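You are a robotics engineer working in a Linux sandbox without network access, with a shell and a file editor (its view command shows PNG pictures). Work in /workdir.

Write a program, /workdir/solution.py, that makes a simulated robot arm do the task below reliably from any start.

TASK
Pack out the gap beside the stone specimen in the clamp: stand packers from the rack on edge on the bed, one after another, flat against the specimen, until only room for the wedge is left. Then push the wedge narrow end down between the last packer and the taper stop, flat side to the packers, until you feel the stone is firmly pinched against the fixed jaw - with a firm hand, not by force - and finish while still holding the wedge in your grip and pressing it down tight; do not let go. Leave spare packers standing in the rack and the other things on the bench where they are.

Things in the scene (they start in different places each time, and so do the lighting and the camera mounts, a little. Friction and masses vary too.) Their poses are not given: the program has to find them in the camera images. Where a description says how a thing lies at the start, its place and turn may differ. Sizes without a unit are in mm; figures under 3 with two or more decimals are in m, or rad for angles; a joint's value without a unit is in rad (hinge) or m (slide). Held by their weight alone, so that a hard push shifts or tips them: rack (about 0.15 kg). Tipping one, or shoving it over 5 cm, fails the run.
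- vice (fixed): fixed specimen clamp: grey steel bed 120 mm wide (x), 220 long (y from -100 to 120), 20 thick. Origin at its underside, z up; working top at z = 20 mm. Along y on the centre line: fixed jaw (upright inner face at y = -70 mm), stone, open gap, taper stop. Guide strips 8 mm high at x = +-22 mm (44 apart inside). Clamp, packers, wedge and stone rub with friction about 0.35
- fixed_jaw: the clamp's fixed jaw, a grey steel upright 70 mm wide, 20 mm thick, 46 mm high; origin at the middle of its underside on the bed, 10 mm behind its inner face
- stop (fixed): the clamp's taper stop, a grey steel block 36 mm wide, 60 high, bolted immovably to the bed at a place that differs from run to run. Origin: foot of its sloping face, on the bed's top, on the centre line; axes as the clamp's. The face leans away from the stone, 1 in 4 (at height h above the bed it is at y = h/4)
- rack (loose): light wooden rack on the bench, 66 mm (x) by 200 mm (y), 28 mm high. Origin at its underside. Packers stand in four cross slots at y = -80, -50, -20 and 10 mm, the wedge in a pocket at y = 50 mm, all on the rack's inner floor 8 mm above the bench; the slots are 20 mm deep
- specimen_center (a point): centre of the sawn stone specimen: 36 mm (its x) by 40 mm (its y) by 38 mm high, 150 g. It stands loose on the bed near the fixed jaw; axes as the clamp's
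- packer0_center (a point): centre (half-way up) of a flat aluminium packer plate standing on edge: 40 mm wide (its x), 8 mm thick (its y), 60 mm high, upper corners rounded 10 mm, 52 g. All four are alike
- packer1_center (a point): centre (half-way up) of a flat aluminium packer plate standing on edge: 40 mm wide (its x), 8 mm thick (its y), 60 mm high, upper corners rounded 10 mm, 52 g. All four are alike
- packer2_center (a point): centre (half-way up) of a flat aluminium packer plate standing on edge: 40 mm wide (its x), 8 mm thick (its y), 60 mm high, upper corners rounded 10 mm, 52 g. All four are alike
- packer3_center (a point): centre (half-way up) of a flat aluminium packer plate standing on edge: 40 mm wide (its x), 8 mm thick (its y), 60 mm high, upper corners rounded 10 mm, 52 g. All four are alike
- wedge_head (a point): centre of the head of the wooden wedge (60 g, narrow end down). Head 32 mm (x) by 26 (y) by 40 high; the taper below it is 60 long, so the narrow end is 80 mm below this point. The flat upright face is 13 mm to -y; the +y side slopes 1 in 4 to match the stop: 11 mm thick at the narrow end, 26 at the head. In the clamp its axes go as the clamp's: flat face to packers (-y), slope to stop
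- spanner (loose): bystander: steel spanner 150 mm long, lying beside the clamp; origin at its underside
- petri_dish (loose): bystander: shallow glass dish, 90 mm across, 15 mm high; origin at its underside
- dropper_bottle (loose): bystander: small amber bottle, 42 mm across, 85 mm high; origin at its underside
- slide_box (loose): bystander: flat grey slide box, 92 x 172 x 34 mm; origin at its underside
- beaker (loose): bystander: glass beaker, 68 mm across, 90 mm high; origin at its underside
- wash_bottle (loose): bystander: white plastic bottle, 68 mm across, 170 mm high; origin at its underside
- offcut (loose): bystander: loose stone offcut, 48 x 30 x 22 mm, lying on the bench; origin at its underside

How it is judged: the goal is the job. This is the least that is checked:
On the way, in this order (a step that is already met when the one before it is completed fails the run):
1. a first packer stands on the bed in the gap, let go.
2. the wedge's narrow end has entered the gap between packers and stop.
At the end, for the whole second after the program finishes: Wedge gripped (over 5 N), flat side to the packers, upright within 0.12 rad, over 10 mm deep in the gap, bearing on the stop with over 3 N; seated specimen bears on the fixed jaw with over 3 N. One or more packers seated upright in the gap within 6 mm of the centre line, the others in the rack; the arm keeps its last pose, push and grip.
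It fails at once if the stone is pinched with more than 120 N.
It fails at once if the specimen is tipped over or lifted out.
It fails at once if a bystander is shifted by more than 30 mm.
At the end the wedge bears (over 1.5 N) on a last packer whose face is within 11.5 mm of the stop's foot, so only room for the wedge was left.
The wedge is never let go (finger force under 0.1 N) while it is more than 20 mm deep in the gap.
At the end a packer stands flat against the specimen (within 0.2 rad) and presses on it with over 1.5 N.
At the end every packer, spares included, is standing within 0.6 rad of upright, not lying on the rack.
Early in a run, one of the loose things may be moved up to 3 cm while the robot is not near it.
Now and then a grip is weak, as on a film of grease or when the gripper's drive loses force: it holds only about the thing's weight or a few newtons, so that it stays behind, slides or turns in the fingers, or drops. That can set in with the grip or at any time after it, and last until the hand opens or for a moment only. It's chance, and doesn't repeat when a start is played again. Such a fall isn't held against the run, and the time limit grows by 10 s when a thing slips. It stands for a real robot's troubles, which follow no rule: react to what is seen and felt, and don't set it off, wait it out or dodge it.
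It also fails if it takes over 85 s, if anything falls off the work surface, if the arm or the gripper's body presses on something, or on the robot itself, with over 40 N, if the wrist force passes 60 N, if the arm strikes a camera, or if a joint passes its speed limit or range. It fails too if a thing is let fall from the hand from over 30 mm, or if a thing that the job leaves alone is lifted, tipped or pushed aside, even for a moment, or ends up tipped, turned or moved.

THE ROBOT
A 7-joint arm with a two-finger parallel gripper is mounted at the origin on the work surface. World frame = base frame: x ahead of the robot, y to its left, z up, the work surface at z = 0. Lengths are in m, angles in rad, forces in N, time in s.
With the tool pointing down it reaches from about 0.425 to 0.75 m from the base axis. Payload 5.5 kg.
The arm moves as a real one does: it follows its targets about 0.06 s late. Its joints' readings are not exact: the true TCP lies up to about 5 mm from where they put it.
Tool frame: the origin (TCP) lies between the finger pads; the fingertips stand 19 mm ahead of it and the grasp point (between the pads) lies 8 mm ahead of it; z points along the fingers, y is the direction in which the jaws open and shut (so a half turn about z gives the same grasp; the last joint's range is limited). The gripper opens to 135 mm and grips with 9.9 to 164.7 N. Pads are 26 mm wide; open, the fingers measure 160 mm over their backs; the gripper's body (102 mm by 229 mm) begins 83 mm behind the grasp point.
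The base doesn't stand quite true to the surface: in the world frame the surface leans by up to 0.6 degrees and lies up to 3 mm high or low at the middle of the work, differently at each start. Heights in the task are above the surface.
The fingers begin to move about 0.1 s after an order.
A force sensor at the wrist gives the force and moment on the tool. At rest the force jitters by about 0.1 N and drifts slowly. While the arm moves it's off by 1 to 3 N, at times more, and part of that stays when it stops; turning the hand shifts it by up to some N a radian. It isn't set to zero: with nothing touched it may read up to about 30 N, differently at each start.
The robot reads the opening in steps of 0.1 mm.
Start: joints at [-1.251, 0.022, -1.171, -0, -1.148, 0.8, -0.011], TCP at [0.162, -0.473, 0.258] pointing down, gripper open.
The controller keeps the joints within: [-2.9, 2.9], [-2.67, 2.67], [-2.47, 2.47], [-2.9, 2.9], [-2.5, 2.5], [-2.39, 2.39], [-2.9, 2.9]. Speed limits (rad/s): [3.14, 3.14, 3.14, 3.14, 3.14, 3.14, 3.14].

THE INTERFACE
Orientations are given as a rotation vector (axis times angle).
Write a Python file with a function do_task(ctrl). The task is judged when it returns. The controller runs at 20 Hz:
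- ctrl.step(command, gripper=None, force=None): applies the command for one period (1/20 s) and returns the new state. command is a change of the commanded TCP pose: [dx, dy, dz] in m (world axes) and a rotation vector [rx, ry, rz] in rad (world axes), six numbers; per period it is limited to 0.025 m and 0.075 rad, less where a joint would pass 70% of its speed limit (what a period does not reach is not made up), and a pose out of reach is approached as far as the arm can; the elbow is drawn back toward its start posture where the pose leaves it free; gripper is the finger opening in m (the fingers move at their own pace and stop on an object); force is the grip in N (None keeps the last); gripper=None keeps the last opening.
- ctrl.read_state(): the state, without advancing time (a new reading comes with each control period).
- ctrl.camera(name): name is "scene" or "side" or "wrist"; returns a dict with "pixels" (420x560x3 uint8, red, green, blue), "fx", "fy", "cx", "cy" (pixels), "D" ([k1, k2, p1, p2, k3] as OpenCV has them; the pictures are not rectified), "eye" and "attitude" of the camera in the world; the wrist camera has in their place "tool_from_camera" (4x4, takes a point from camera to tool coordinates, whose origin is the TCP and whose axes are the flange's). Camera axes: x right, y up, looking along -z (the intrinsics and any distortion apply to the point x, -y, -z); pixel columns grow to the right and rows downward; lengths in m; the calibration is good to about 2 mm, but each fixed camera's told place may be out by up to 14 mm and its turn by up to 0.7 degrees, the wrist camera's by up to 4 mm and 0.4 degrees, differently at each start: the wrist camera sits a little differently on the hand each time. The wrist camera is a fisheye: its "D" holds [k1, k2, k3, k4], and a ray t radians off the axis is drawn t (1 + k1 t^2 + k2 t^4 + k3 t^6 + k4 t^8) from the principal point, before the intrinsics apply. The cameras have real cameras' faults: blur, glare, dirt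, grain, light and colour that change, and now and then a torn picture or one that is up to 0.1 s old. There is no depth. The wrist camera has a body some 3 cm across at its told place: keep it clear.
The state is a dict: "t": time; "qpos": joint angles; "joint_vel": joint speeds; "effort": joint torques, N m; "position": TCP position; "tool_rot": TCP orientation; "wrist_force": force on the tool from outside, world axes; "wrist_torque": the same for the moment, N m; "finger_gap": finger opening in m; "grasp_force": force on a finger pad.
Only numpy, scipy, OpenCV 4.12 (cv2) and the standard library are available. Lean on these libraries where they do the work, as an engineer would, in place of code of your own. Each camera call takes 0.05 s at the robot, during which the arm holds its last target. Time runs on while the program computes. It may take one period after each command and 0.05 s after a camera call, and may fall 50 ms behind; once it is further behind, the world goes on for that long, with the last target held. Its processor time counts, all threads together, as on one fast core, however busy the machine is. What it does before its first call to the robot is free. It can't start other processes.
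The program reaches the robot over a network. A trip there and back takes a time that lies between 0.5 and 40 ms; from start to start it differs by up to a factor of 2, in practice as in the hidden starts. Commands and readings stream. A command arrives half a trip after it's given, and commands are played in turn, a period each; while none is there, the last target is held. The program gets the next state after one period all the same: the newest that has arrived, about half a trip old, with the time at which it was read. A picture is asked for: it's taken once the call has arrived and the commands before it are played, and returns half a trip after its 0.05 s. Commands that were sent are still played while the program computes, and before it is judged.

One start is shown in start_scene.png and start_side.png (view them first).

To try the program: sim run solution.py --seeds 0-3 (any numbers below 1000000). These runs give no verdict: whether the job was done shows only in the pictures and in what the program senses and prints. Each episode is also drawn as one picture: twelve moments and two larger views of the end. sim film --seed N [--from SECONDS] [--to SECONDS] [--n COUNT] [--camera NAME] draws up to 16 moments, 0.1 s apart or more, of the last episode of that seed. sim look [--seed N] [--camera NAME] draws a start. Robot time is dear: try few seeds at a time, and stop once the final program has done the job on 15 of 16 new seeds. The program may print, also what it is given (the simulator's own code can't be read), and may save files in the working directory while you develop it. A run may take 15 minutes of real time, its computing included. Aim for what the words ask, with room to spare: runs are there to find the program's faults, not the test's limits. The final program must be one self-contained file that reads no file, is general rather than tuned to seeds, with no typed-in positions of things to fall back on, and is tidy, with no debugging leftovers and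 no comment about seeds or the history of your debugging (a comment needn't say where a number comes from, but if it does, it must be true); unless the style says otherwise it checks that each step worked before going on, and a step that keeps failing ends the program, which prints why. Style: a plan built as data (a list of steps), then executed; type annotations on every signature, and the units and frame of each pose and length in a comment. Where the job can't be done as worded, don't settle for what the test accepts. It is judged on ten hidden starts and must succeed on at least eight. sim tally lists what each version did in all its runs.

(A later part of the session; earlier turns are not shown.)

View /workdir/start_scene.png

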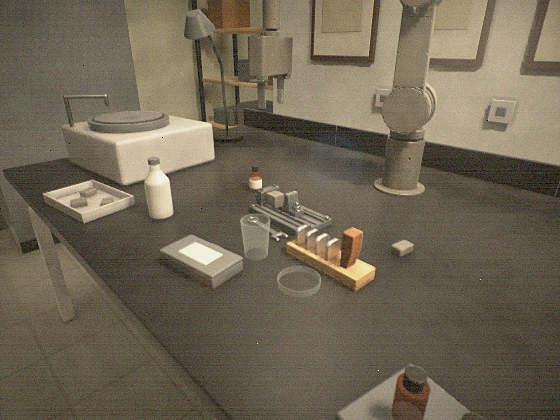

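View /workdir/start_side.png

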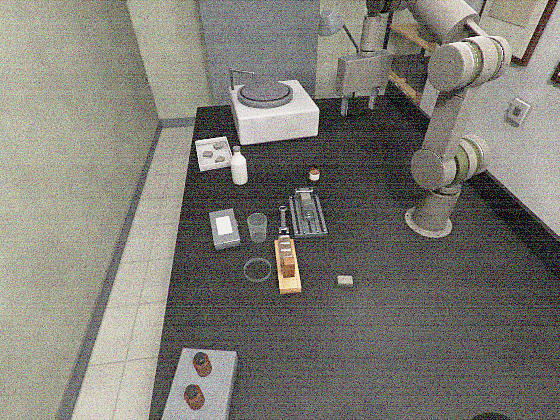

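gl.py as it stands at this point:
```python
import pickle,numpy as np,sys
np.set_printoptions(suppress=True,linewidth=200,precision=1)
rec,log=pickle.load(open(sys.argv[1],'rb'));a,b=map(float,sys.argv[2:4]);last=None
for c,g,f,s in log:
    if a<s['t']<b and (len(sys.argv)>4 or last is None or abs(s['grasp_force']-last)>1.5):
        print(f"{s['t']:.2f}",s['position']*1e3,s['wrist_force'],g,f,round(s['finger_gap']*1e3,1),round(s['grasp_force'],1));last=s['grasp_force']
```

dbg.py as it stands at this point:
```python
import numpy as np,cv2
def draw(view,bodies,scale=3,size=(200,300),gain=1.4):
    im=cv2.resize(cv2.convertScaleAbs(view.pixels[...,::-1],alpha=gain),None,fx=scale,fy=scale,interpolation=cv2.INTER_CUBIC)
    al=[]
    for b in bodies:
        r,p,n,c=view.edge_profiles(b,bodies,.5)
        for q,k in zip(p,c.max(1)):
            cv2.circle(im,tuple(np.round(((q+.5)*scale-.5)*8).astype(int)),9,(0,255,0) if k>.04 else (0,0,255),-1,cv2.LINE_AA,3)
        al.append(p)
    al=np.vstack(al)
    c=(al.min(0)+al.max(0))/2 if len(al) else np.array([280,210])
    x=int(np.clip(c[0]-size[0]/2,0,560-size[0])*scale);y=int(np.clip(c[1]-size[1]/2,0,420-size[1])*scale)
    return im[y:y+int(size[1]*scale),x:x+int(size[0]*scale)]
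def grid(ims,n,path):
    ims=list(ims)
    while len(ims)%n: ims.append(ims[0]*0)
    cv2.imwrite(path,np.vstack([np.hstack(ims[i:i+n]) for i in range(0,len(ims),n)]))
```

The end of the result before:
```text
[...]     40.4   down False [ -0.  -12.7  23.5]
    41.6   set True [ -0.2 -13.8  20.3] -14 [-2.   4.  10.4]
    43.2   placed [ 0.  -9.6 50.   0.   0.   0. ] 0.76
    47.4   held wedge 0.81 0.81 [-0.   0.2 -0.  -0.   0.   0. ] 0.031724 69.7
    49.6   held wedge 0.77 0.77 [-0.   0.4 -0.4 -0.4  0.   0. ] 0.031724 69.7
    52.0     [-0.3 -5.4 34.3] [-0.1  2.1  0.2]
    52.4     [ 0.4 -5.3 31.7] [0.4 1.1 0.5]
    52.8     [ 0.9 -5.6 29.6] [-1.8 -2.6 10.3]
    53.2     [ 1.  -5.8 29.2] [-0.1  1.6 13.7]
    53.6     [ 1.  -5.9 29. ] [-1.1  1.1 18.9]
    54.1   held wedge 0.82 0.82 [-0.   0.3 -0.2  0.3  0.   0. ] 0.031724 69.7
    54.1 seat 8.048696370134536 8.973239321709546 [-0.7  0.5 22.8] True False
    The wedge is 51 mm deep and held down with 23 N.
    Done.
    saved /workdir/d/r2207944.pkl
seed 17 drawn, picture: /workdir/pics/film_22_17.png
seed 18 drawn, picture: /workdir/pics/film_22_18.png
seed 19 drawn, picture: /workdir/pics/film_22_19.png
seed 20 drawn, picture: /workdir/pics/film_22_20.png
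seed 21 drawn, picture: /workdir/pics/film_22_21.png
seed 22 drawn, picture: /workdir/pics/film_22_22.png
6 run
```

```bash
cd /workdir; python3 gl.py d/r2207603.pkl 29.4 32.6 1 | awk 'NR%3==0'; echo; python3 gl.py d/r2207895.pkl 42.8 45.6 1| awk 'NR%3==0'; for f in 7574 7676 7895; do echo; python3 gl.py d/r220$f.pkl 0 90 | head -30 | awk '{printf "%s:%s/%s ", $1,$(NF-1),$NF}'; done; python3 - <<'E'
import pickle,cv2,numpy as np
from dbg import grid
ims=[]
for f,tt in (('7603',[26.9,33.1,39.9,43.7]),('7895',[40.4,46.3,52.1,56.3])):
    rec,log=pickle.load(open(f'd/r220{f}.pkl','rb'));T=np.array([s['t'] for n,s,c in rec])
    for t in tt: ims.append(cv2.resize(cv2.convertScaleAbs(rec[np.abs(T-t).argmin()][2]['pixels'][110:330,210:350,::-1],alpha=1.3),None,fx=3,fy=3,interpolation=cv2.INTER_CUBIC))
grid(ims,4,'pics/z.png')
E
```

View /workdir/pics/z.png

```text
29.55 [ 514.  -271.9   70.5] [23.   2.3 -7.7] None None 39.8 23.9
29.70 [ 513.9 -272.1   70.5] [23.1  2.1 -7.3] None None 39.8 23.9
29.85 [ 513.1 -272.9   69.7] [22.9  1.9 -7.6] None None 39.8 23.9
30.00 [ 513.  -273.7   69.1] [23.1  4.5 -7.2] None None 39.8 23.9
30.15 [ 512.6 -274.5   68.5] [23.7  4.6 -6.9] None None 39.8 23.9
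30.30 [ 512.5 -276.    68.8] [23.3  4.4 -7.2] None None 39.8 23.9
30.45 [ 512.4 -276.2   68.8] [23.7  4.2 -7.3] None None 39.8 23.9
30.60 [ 512.4 -276.2   68.8] [23.6  4.1 -7.4] None None 39.8 23.9
30.75 [ 512.8 -276.4   68.8] [22.4  4.2 -7.6] None None 39.8 23.9
30.90 [ 513.5 -276.8   68.9] [22.4  4.1 -7.8] None None 39.8 23.9
31.05 [ 514.7 -277.5   68.6] [22.9  3.7 -7. ] None None 39.8 23.9
31.20 [ 514.9 -276.8   66.4] [23.5  2.5 -5.4] None None 39.8 23.9
31.35 [ 514.3 -276.    64.4] [23.6  2.9 -5.5] None None 39.9 23.9
31.50 [ 513.8 -275.6   62.8] [24.   2.3 -4.8] None None 39.9 23.9
31.65 [ 513.6 -275.4   62. ] [23.7  2.  -6.8] 0.058 40 40.1 0.5
31.80 [ 513.3 -275.3   61.7] [22.9  2.2 -7.3] 0.058 40 56.2 0.0
31.95 [ 513.3 -275.3   61.7] [22.8  2.1 -7.2] None None 57.9 0.0
32.10 [ 514.3 -275.8   64.5] [23.2  0.9 -9. ] None None 58.0 0.0
32.25 [ 513.3 -275.3  102. ] [24.   1.2 -8.5] None None 58.0 0.0
32.40 [ 515.  -276.2  138.9] [23.7  2.8 -5.2] None None 58.0 0.0
32.55 [ 513.7 -275.5  146. ] [22.5  2.6 -7.5] None None 58.0 0.0

42.91 [ 591.1 -189.8   72.6] [-11.5  10.6  -1.9] None None 39.8 14.0
43.06 [ 591.1 -189.8   72.6] [-11.4  11.4  -1.8] None None 39.8 14.0
43.21 [ 590.8 -190.7   72.6] [-11.1  11.6  -1.3] None None 39.8 14.0
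43.36 [ 590.6 -191.2   72.5] [-10.9  11.6  -1.4] None None 39.8 14.0
43.51 [ 590.3 -192.3   72.5] [-11.   11.9  -1.7] None None 39.9 14.0
43.66 [ 590.1 -192.8   72.5] [-10.8  12.1  -1.5] None None 39.9 14.0
43.81 [ 590.8 -193.    71.9] [-11.3  12.   -1.8] None None 39.9 14.0
43.96 [ 591.1 -193.1   71.4] [-11.3  12.2  -1.5] None None 39.9 14.0
44.11 [ 590.7 -193.    70.3] [-11.1  11.7  -1.7] None None 39.9 14.0
44.26 [ 590.4 -192.9   69.4] [-11.   10.5  -0.1] None None 39.9 14.0
44.41 [ 589.9 -192.7   67.6] [-11.3  10.4  -0.2] None None 39.9 14.0
44.56 [ 589.6 -192.7   66.4] [-11.5  10.6   0.2] None None 39.9 14.0
44.71 [ 589.7 -192.7   65.4] [-11.7  10.9  -0. ] None None 39.9 14.0
44.86 [ 589.9 -192.8   64.5] [-12.   10.6  -0.1] 0.058 40 39.9 14.0
45.01 [ 590.1 -192.8   64.6] [-11.4  10.6  -1.1] 0.058 40 54.4 0.0
45.16 [ 590.1 -192.8   64.6] [-11.4  10.4  -1.1] None None 57.9 0.0
45.31 [ 591.6 -193.3   69.5] [-9.3  9.6 -4. ] None None 58.0 0.0
45.46 [ 590.9 -193.1  109.6] [-10.9   9.6   0.4] None None 58.0 0.0

0.12:135.1/0.0 11.48:39.3/40.0 11.83:40.0/4.2 12.03:40.2/0.0 14.68:39.6/40.0 22.37:39.9/11.7 22.42:45.1/0.0 26.91:39.6/40.0 34.14:39.9/12.7 34.19:45.1/0.0 38.53:31.7/70.0 
0.12:135.1/0.0 11.65:39.3/40.0 18.98:39.7/14.6 19.03:45.0/0.0 23.52:39.6/40.0 30.61:39.9/12.4 30.66:45.1/0.0 35.25:39.6/40.0 35.40:39.8/22.4 35.45:40.0/4.1 35.50:40.0/2.2 35.94:40.3/0.0 38.73:39.6/40.0 45.62:39.9/12.5 45.67:45.1/0.0 50.02:31.7/69.9 
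0.12:135.1/0.0 11.54:39.4/40.0 18.79:40.9/0.0 23.00:39.6/40.0 29.73:41.0/0.0 34.08:39.6/40.0 34.23:39.8/22.4 34.27:40.0/4.1 34.40:40.0/1.2 37.38:39.4/40.0 41.76:39.8/15.9 41.81:39.8/14.2 44.91:41.3/0.0 48.98:31.7/61.4 49.02:31.7/70.0
```

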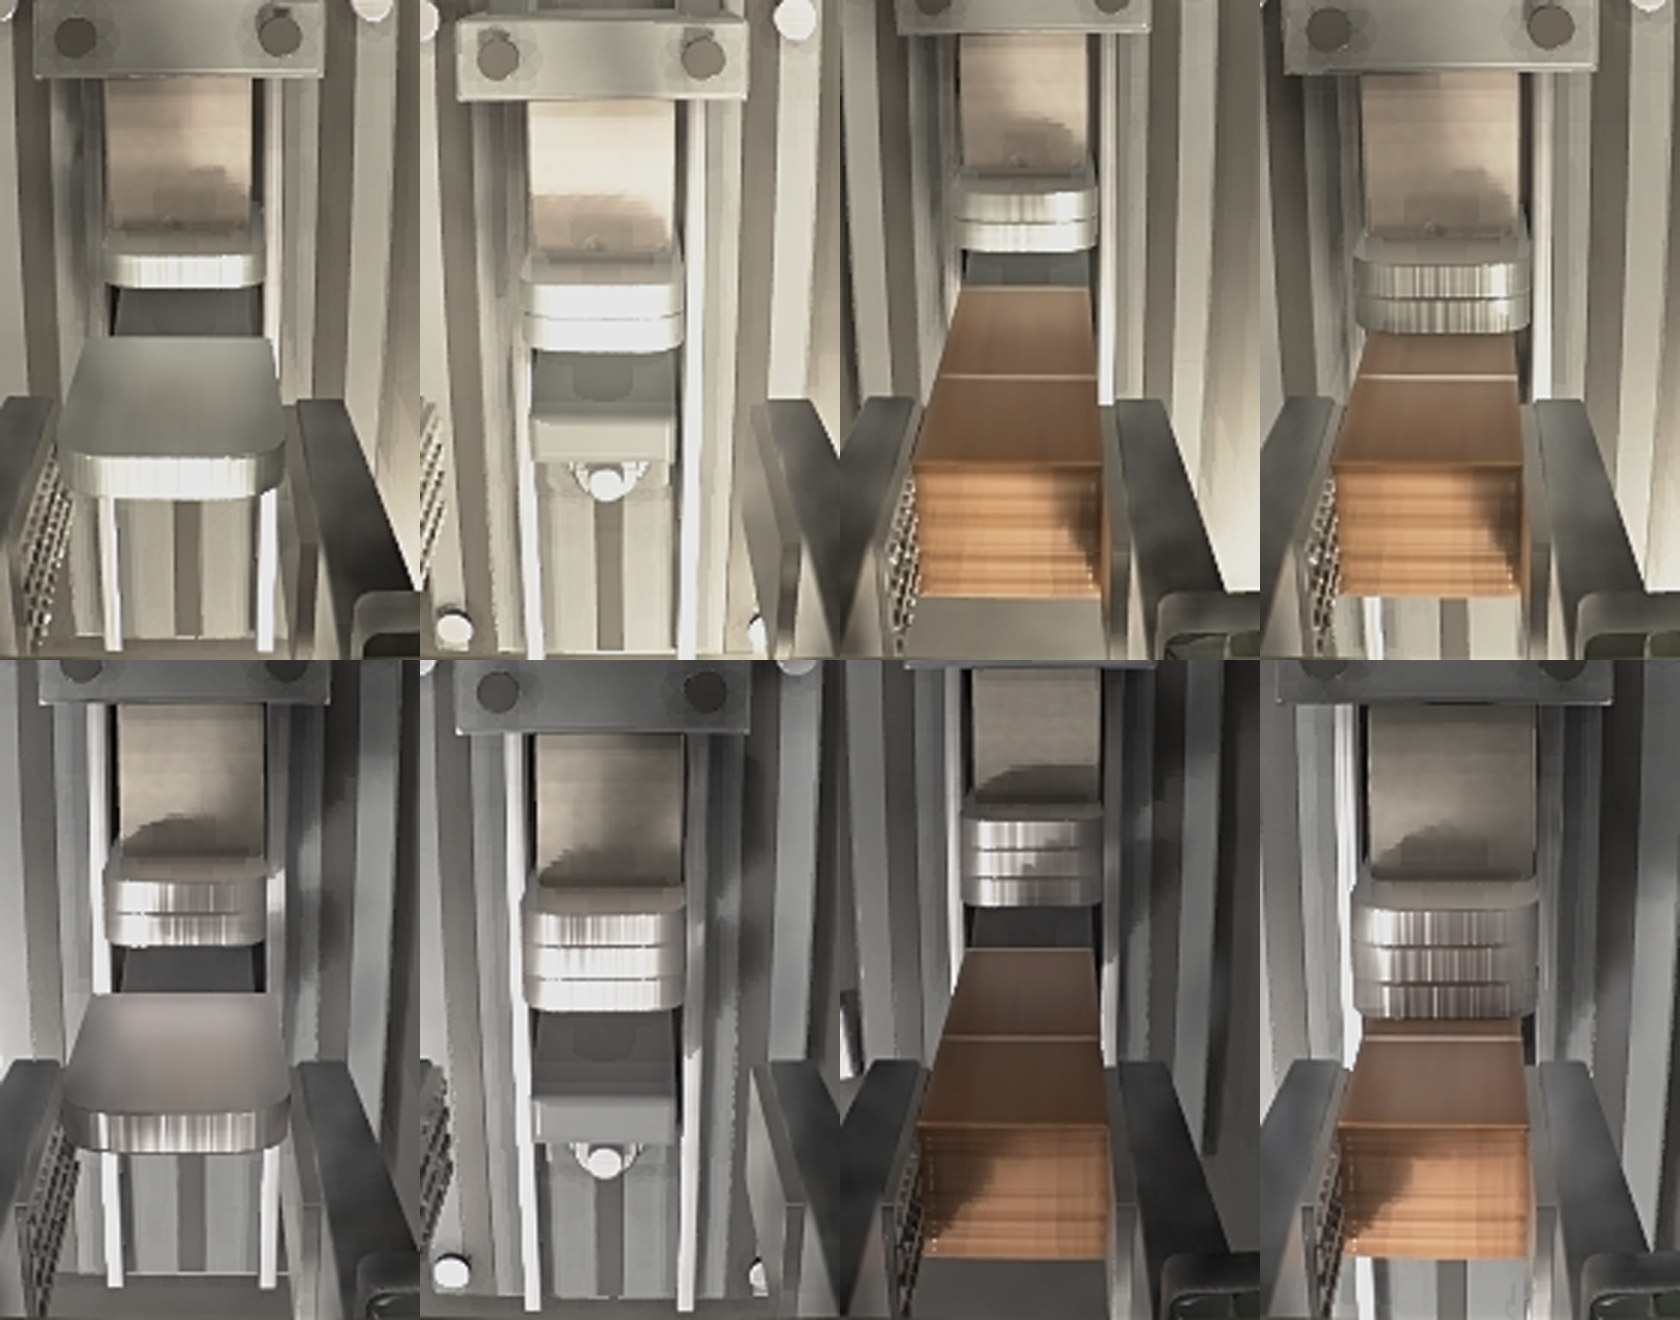

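```bash
cd /workdir; python3 - <<'E'
import pickle,numpy as np
np.set_printoptions(suppress=True,linewidth=200,precision=2)
rec,log=pickle.load(open('/workdir/d/r2207603.pkl','rb'))
z=np.cumsum([l[0][:3] for l in log],0)+rec[0][1]['position']
for (c,g,f,s),zz in zip(log,z):
    if 29.5<s['t']<31.8: print(f"{s['t']:.2f}",zz*1e3,s['position']*1e3,s['wrist_force'],s['effort'])
E
grep -h " rack " log1.txt | cut -c1-140 | head -50
```

```text
29.55 [ 513.72 -272.03   70.15] [ 513.98 -271.87   70.52] [22.96  2.35 -7.71] [-11.75 -23.43  27.2   -7.75   8.5   -4.57  -0.89]
29.60 [ 513.68 -272.37   70.15] [ 513.98 -271.87   70.52] [22.95  2.24 -7.82] [-11.71 -23.58  27.35  -8.14   8.45  -4.55  -0.92]
29.65 [ 513.65 -272.7    70.15] [ 513.97 -271.87   70.51] [23.05  2.29 -7.64] [-14.65 -20.46  29.13  -8.48   8.6   -4.42  -1.04]
29.70 [ 513.61 -273.04   70.14] [ 513.89 -272.08   70.52] [23.06  2.13 -7.28] [-12.07 -17.38  31.02  -8.78   8.84  -4.22  -1.03]
29.75 [ 513.58 -273.38   70.14] [ 513.7  -272.43   70.5 ] [22.46  2.6  -6.45] [-11.96 -19.28  33.01  -9.16   9.12  -4.05  -0.86]
29.80 [ 513.55 -273.72   70.14] [ 513.41 -272.65   70.07] [23.5   1.86 -7.68] [-11.82 -23.08  35.24  -9.55   9.44  -3.74  -0.94]
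29.85 [ 513.51 -274.05   70.14] [ 513.12 -272.88   69.72] [22.89  1.91 -7.65] [-11.82 -22.55  37.69  -9.86   9.85  -3.51  -0.93]
29.90 [ 513.48 -274.39   70.13] [ 512.95 -273.17   69.45] [22.47  2.75 -7.47] [-11.91 -22.7   40.42 -10.23   9.22  -3.2   -0.93]
29.95 [ 513.44 -274.73   70.13] [ 512.99 -273.44   69.24] [22.91  4.49 -7.11] [-13.37 -22.22  43.45 -10.62   9.    -2.89  -0.92]
30.00 [ 513.41 -275.07   70.13] [ 512.96 -273.68   69.06] [23.05  4.51 -7.22] [-13.48 -22.14  46.69 -10.98   8.92  -2.49  -0.9 ]
30.05 [ 513.38 -275.4    70.12] [ 512.82 -273.93   68.85] [23.27  4.71 -7.01] [-13.49 -22.17  50.21 -11.4    8.95  -2.13  -0.91]
30.10 [ 513.34 -275.74   70.12] [ 512.69 -274.19   68.67] [23.35  4.79 -7.13] [-13.46 -22.19  54.05 -11.74   8.92  -1.68  -0.91]
30.15 [ 513.31 -276.08   70.12] [ 512.55 -274.47   68.48] [23.68  4.63 -6.89] [-13.48 -22.19  58.11 -12.12   8.89  -1.24  -0.92]
30.20 [ 513.27 -276.41   70.12] [ 512.42 -274.78   68.31] [23.    5.44 -7.42] [-13.45 -23.47  59.68 -12.46   8.99  -0.77  -0.93]
30.25 [ 513.43 -274.91   70.13] [ 512.5  -275.36   68.53] [22.07  4.36 -7.48] [-13.09 -23.12  59.24 -11.65   9.27  -0.24  -0.94]
30.30 [ 513.43 -274.91   69.78] [ 512.48 -276.     68.77] [23.3   4.43 -7.19] [ -1.98 -35.5   56.22  -9.93   8.32  -0.41  -0.49]
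30.35 [ 513.43 -274.9    69.43] [ 512.39 -276.19   68.77] [23.73  4.15 -7.63] [ -3.05 -34.27  56.28 -10.41   8.31  -0.63  -0.06]
30.40 [ 513.43 -274.9    69.08] [ 512.39 -276.18   68.76] [23.71  4.22 -7.42] [ -3.74 -32.75  56.27 -10.35   8.55  -0.82   0.19]
30.45 [ 513.43 -274.9    68.73] [ 512.39 -276.19   68.76] [23.72  4.17 -7.34] [ -2.84 -32.64  55.52 -10.23   8.79  -1.16   0.37]
30.50 [ 513.43 -274.9    68.38] [ 512.42 -276.18   68.78] [23.72  4.13 -7.51] [ -1.62 -32.63  54.33 -10.17   9.1   -1.53   0.55]
30.55 [ 513.43 -274.89   68.03] [ 512.4  -276.16   68.77] [23.74  4.14 -7.57] [ -0.29 -32.51  52.83  -9.96   9.47  -2.     0.67]
30.60 [ 513.43 -274.89   67.68] [ 512.4  -276.17   68.75] [23.64  4.06 -7.39] [  1.09 -32.12  51.    -9.87   9.94  -2.55   0.87]
30.65 [ 513.43 -274.89   67.33] [ 512.46 -276.21   68.77] [22.19  4.4  -7.58] [  2.46 -31.48  48.78  -9.7    9.37  -3.2    1.05]
30.70 [ 513.43 -274.88   66.98] [ 512.65 -276.32   68.8 ] [22.15  4.44 -7.74] [  3.87 -30.58  46.3   -9.58   9.27  -3.89   1.01]
30.75 [ 513.43 -274.88   66.63] [ 512.77 -276.39   68.82] [22.39  4.18 -7.57] [  5.24 -29.46  43.38  -9.47   9.36  -4.7    0.86]
30.80 [ 513.43 -274.88   66.28] [ 512.86 -276.43   68.83] [22.9   3.9  -7.85] [  6.61 -28.07  40.26  -9.36   9.36  -5.59   0.92]
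30.85 [ 513.43 -274.88   65.93] [ 512.96 -276.5    68.86] [22.38  4.19 -7.87] [  7.95 -26.43  36.72  -9.24   9.4   -6.44   1.02]
30.90 [ 513.43 -274.87   65.58] [ 513.52 -276.8    68.86] [22.37  4.15 -7.81] [  9.39 -24.56  32.91  -9.13   9.67  -5.43   1.11]
30.95 [ 513.43 -274.87   65.23] [ 514.1  -277.14   68.87] [22.35  4.17 -8.01] [ 10.74 -22.43  28.72  -8.98   9.54  -5.37   1.03]
31.00 [ 513.43 -274.87   64.88] [ 514.54 -277.38   68.88] [22.49  4.69 -7.81] [ 12.11 -20.08  24.21  -8.82   9.5   -5.42   0.85]
31.05 [ 513.43 -274.86   64.53] [ 514.74 -277.49   68.64] [22.86  3.71 -7.02] [ 11.64 -17.39  25.7   -8.7    9.23  -5.33   0.83]
31.10 [ 513.43 -274.85   64.18] [ 514.82 -277.29   68.04] [22.39  2.42 -6.87] [ 10.92 -19.46  25.15  -8.59   8.82  -4.89   0.82]
31.15 [ 513.43 -274.85   63.83] [ 514.91 -277.07   67.16] [23.29  2.67 -5.74] [ 10.76 -21.36  24.75  -8.46   8.24  -4.51   0.86]
31.20 [ 513.43 -274.85   63.48] [ 514.87 -276.8    66.39] [23.54  2.54 -5.37] [ 10.68 -21.13  24.48  -8.25   8.03  -4.5    0.9 ]
31.25 [ 513.43 -274.85   63.13] [ 514.72 -276.53   65.66] [24.1   2.1  -4.88] [ 10.6  -21.06  24.44  -8.18   7.91  -4.35   0.91]
31.30 [ 513.43 -274.84   62.78] [ 514.52 -276.26   65.01] [23.81  2.34 -5.  ] [ 10.57 -21.03  24.39  -8.07   7.91  -4.36   0.85]
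31.35 [ 513.43 -274.84   62.43] [ 514.27 -276.01   64.38] [23.63  2.94 -5.5 ] [ 10.56 -21.11  24.48  -7.9    8.01  -4.43   0.87]
31.40 [ 513.43 -274.84   62.08] [ 514.03 -275.81   63.83] [23.6   2.79 -5.42] [ 10.6  -21.15  24.5   -7.79   8.    -4.45   0.88]
31.45 [ 513.43 -274.83   61.73] [ 513.88 -275.66   63.33] [23.89  2.29 -5.25] [ 10.59 -21.13  24.52  -7.63   8.    -4.42   0.89]
31.50 [ 513.43 -274.83   61.38] [ 513.76 -275.56   62.84] [23.98  2.34 -4.81] [ 10.67 -21.05  24.43  -7.53   7.95  -4.36   0.89]
31.55 [ 513.43 -274.83   61.38] [ 513.71 -275.49   62.44] [23.61  2.37 -4.75] [ 10.65 -21.02  24.33  -7.32   7.89  -4.37   0.93]
31.60 [ 513.43 -274.83   61.38] [ 513.62 -275.45   62.09] [23.86  1.97 -5.26] [ 10.69 -21.73  24.93  -7.24   7.85  -4.3    0.92]
31.65 [ 513.43 -274.83   61.38] [ 513.58 -275.42   61.99] [23.73  1.99 -6.82] [ 10.7  -21.33  24.62  -7.06   7.79  -4.3    0.95]
31.70 [ 513.43 -274.83   61.38] [ 513.41 -275.3    61.8 ] [22.62  2.07 -7.53] [ 10.65 -22.63  26.13  -6.96   7.75  -4.29   0.92]
31.75 [ 513.43 -274.83   61.38] [ 513.33 -275.27   61.7 ] [22.88  2.15 -7.3 ] [ 10.64 -22.65  26.04  -6.81   7.74  -4.22   0.95]
    10.8 rack [479.8 243.2   5.3   0.1   0.2  16.7] [-0.   9.6 38.   0.   0.   0. ] [0.65, 0.74, 0.71, 0.68, 0.73, 0.69]
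    12.0 rack [479.8 243.2   3.7  -0.1   0.3  16.8] [ 0.   9.2 38.   0.   0.   0. ] [0.78, 0.65, 0.63, 0.68, 0.69, 0.27]
    22.4 rack [480.  242.9   3.8   0.1   0.2  16.8] [ -0.7 -19.9  38.    0.    0.    0. ] [0.61, 0.73, 0.69, 0.7, 0.69]
    23.7 rack [479.8 243.4   3.8   0.1   0.2  16.8] [ -0.6 -20.7  38.    0.    0.    0. ] [0.78, 0.68, 0.68, 0.73, 0.0]
    35.3 rack [480.4 243.    3.8   0.1   0.2  16.4] [-0.8 58.5 88.  -0.2  0.   0. ] [0.65, 0.71, 0.72, 0.68]
    36.5 rack [479.8 243.2   3.8   0.1   0.2  16.7] [ 0.4 58.2 88.  -0.4  0.   0. ] [0.7, 0.71, 0.76, 0.57]
    10.5 rack [515.4 283.9   4.2  -0.2  -0.1  12.9] [-0.8  9.5 38.   0.   0.   0. ] [0.73, 0.67, 0.65, 0.63, 0.66, 0.56]
    11.8 rack [515.2 284.    2.5  -0.4  -0.   12.9] [-0.8  9.2 38.   0.   0.   0. ] [0.73, 0.59, 0.58, 0.65, 0.59, 0.35]
    13.7 rack [515.3 283.6   3.8  -0.5  -0.3  12.9] [-0.5  8.1 38.   0.   0.   0. ] [0.75, 0.67, 0.65, 0.61, 0.65, 0.53]
    15.0 rack [515.1 284.    2.7  -0.5  -0.1  13. ] [-1.3  8.6 38.   0.   0.   0. ] [0.73, 0.58, 0.59, 0.65, 0.62, 0.34]
    25.9 rack [515.4 283.4   2.8  -0.5  -0.3  13. ] [ -0.6 -19.9  38.    0.    0.    0. ] [0.75, 0.67, 0.62, 0.66, 0.52]
    27.2 rack [515.2 284.1   2.8  -0.5  -0.3  13.1] [ -0.5 -20.3  38.    0.    0.    0. ] [0.72, 0.58, 0.59, 0.64, 0.0]
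    37.6 rack [515.5 283.5   2.8  -0.5  -0.3  12.9] [-0.1 58.5 88.  -0.   0.   0. ] [0.75, 0.63, 0.65, 0.52]
    38.8 rack [515.2 283.8   2.8  -0.5  -0.3  12.9] [ 0.4 58.7 88.   0.   0.   0. ] [0.74, 0.64, 0.68, 0.5]
    10.7 rack [464.6 215.6   1.4  -0.2  -0.1   3.4] [-0.   9.6 38.   0.   0.   0. ] [0.72, 0.65, 0.57, 0.57, 0.61, 0.58]
    11.9 rack [464.7 215.8  -0.1  -0.4  -0.1   3.4] [-0.3  8.8 38.   0.   0.   0. ] [0.71, 0.54, 0.56, 0.59, 0.64, 0.57]
    22.5 rack [465.  213.9  -0.1  -0.4  -0.1   3.3] [ -0.9 -20.3  38.    0.    0.    0. ] [0.61, 0.57, 0.59, 0.53, 0.62]
    23.8 rack [464.8 214.3  -0.1  -0.4  -0.1   3.4] [ -0.8 -20.3  38.    0.    0.    0. ] [0.74, 0.53, 0.61, 0.6, 0.0]
    34.1 rack [465.1 213.8  -0.1  -0.4  -0.1   3.2] [ -0.4 -50.3  38.    0.    0.    0. ] [0.69, 0.64, 0.67, 0.6]
    35.7 rack [464.9 214.1  -0.1  -0.4  -0.1   3.5] [ -1.  -50.4  38.    0.    0.    0. ] [0.68, 0.49, 0.55, 0.0]
    37.6 rack [464.9 213.9  -0.1  -0.4  -0.1   3.2] [ -0.8 -50.3  38.    0.    0.    0. ] [0.72, 0.63, 0.69, 0.56]
    39.0 rack [465.1 214.2  -0.1  -0.4  -0.1   3.4] [ -1.  -50.7  38.    0.    0.    0. ] [0.68, 0.51, 0.54, 0.0]
    49.1 rack [465.2 213.6  -0.1  -0.4  -0.1   3.3] [ 0.  58.6 88.   0.1  0.   0. ] [0.69, 0.63, 0.58]
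    50.3 rack [464.9 214.1  -0.1  -0.4  -0.1   3.3] [ 0.7 58.3 88.   0.3  0.   0. ] [0.73, 0.72, 0.64]
    10.4 rack [639.7 208.5   0.6  -0.2  -0.2 -15. ] [-0.5  9.5 38.   0.   0.   0. ] [0.74, 0.69, 0.64, 0.68, 0.68, 0.68]
    11.7 rack [639.8 208.4  -0.4  -0.5  -0.4 -14.8] [ 0.6  9.3 38.   0.   0.   0. ] [0.75, 0.57, 0.65, 0.67, 0.68, 0.51]
    22.5 rack [639.4 206.5  -0.2  -0.5  -0.4 -15.1] [ 0.2 58.1 88.   0.2  0.   0. ] [0.74, 0.63, 0.67, 0.69, 0.68]
    23.6 rack [639.7 207.1  -0.2  -0.5  -0.4 -15.2] [ 1.1 58.1 88.   0.5  0.   0. ] [0.74, 0.65, 0.69, 0.68, 0.67]
    10.5 rack [531.8 108.7   2.4  -0.3   0.4 -10.4] [-0.7  9.5 38.   0.   0.   0. ] [0.76, 0.72, 0.73, 0.68, 0.68, 0.67]
    11.8 rack [531.7 108.7   0.5  -0.7   0.6 -10.2] [-1.2  9.3 38.   0.   0.   0. ] [0.75, 0.68, 0.68, 0.7, 0.67, 0.53]
    21.9 rack [531.7 107.3   1.1  -0.7   0.6 -10.3] [ -0.3 -20.2  38.    0.    0.    0. ] [0.76, 0.71, 0.68, 0.68, 0.63]
    23.3 rack [531.4 107.6   1.1  -0.7   0.6 -10.1] [  0.2 -20.9  38.    0.    0.    0. ] [0.76, 0.7, 0.68, 0.69, 0.0]
    32.9 rack [531.7 107.    1.1  -0.7   0.6 -10.3] [ -0.8 -50.   38.    0.    0.    0. ] [0.74, 0.69, 0.69, 0.68]
    34.4 rack [531.1 107.2   1.1  -0.7   0.6  -9.9] [ -0.7 -50.4  38.    0.    0.    0. ] [0.72, 0.69, 0.67, 0.0]
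    36.2 rack [531.7 107.1   1.1  -0.7   0.6 -10.4] [ -0.9 -50.1  38.    0.    0.    0. ] [0.76, 0.68, 0.68, 0.65]
    37.6 rack [531.6 107.2   1.1  -0.7   0.6 -10.2] [ -0.8 -50.8  38.    0.    0.    0. ] [0.72, 0.7, 0.69, 0.0]
    48.1 rack [531.5 106.9   1.1  -0.7   0.6 -10.3] [ 0.4 58.2 88.  -0.2  0.   0. ] [0.77, 0.67, 0.64]
    49.3 rack [531.8 107.2   1.1  -0.7   0.6 -10.3] [ 0.6 57.8 88.  -0.3  0.   0. ] [0.75, 0.74, 0.55]
    10.0 rack [564.9 200.3  -2.2  -0.2   0.3  -6.1] [-0.2  9.4 38.   0.   0.   0. ] [0.7, 0.69, 0.69, 0.69, 0.66, 0.64]
    11.2 rack [564.8 199.9  -4.1  -0.5   0.1  -6.1] [ 0.3  9.4 38.   0.   0.   0. ] [0.72, 0.64, 0.67, 0.71, 0.69, 0.58]
    21.8 rack [565.  199.6  -4.1  -0.5   0.1  -6.3] [ -0.2 -20.1  38.    0.    0.    0. ] [0.7, 0.69, 0.68, 0.65, 0.64]
    23.1 rack [564.7 199.9  -4.1  -0.5   0.1  -6.1] [  0.5 -20.5  38.    0.    0.    0. ] [0.73, 0.67, 0.67, 0.72, 0.0]
    33.5 rack [565.1 199.6  -4.1  -0.5   0.1  -6.3] [ -0.7 -50.4  38.    0.    0.    0. ] [0.7, 0.69, 0.66, 0.64]
    35.0 rack [564.7 199.7  -4.1  -0.5   0.1  -6.1] [ -0.  -50.6  38.    0.    0.    0. ] [0.68, 0.67, 0.67, 0.0]
    45.2 rack [564.4 199.4  -4.1  -0.5   0.1  -6. ] [ 1.1 58.4 88.  -0.2  0.   0. ] [0.7, 0.65, 0.65]
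    46.4 rack [564.6 199.5  -4.1  -0.5   0.1  -6. ] [ 1.9 58.6 88.  -0.3  0.   0. ] [0.68, 0.68, 0.6]
```

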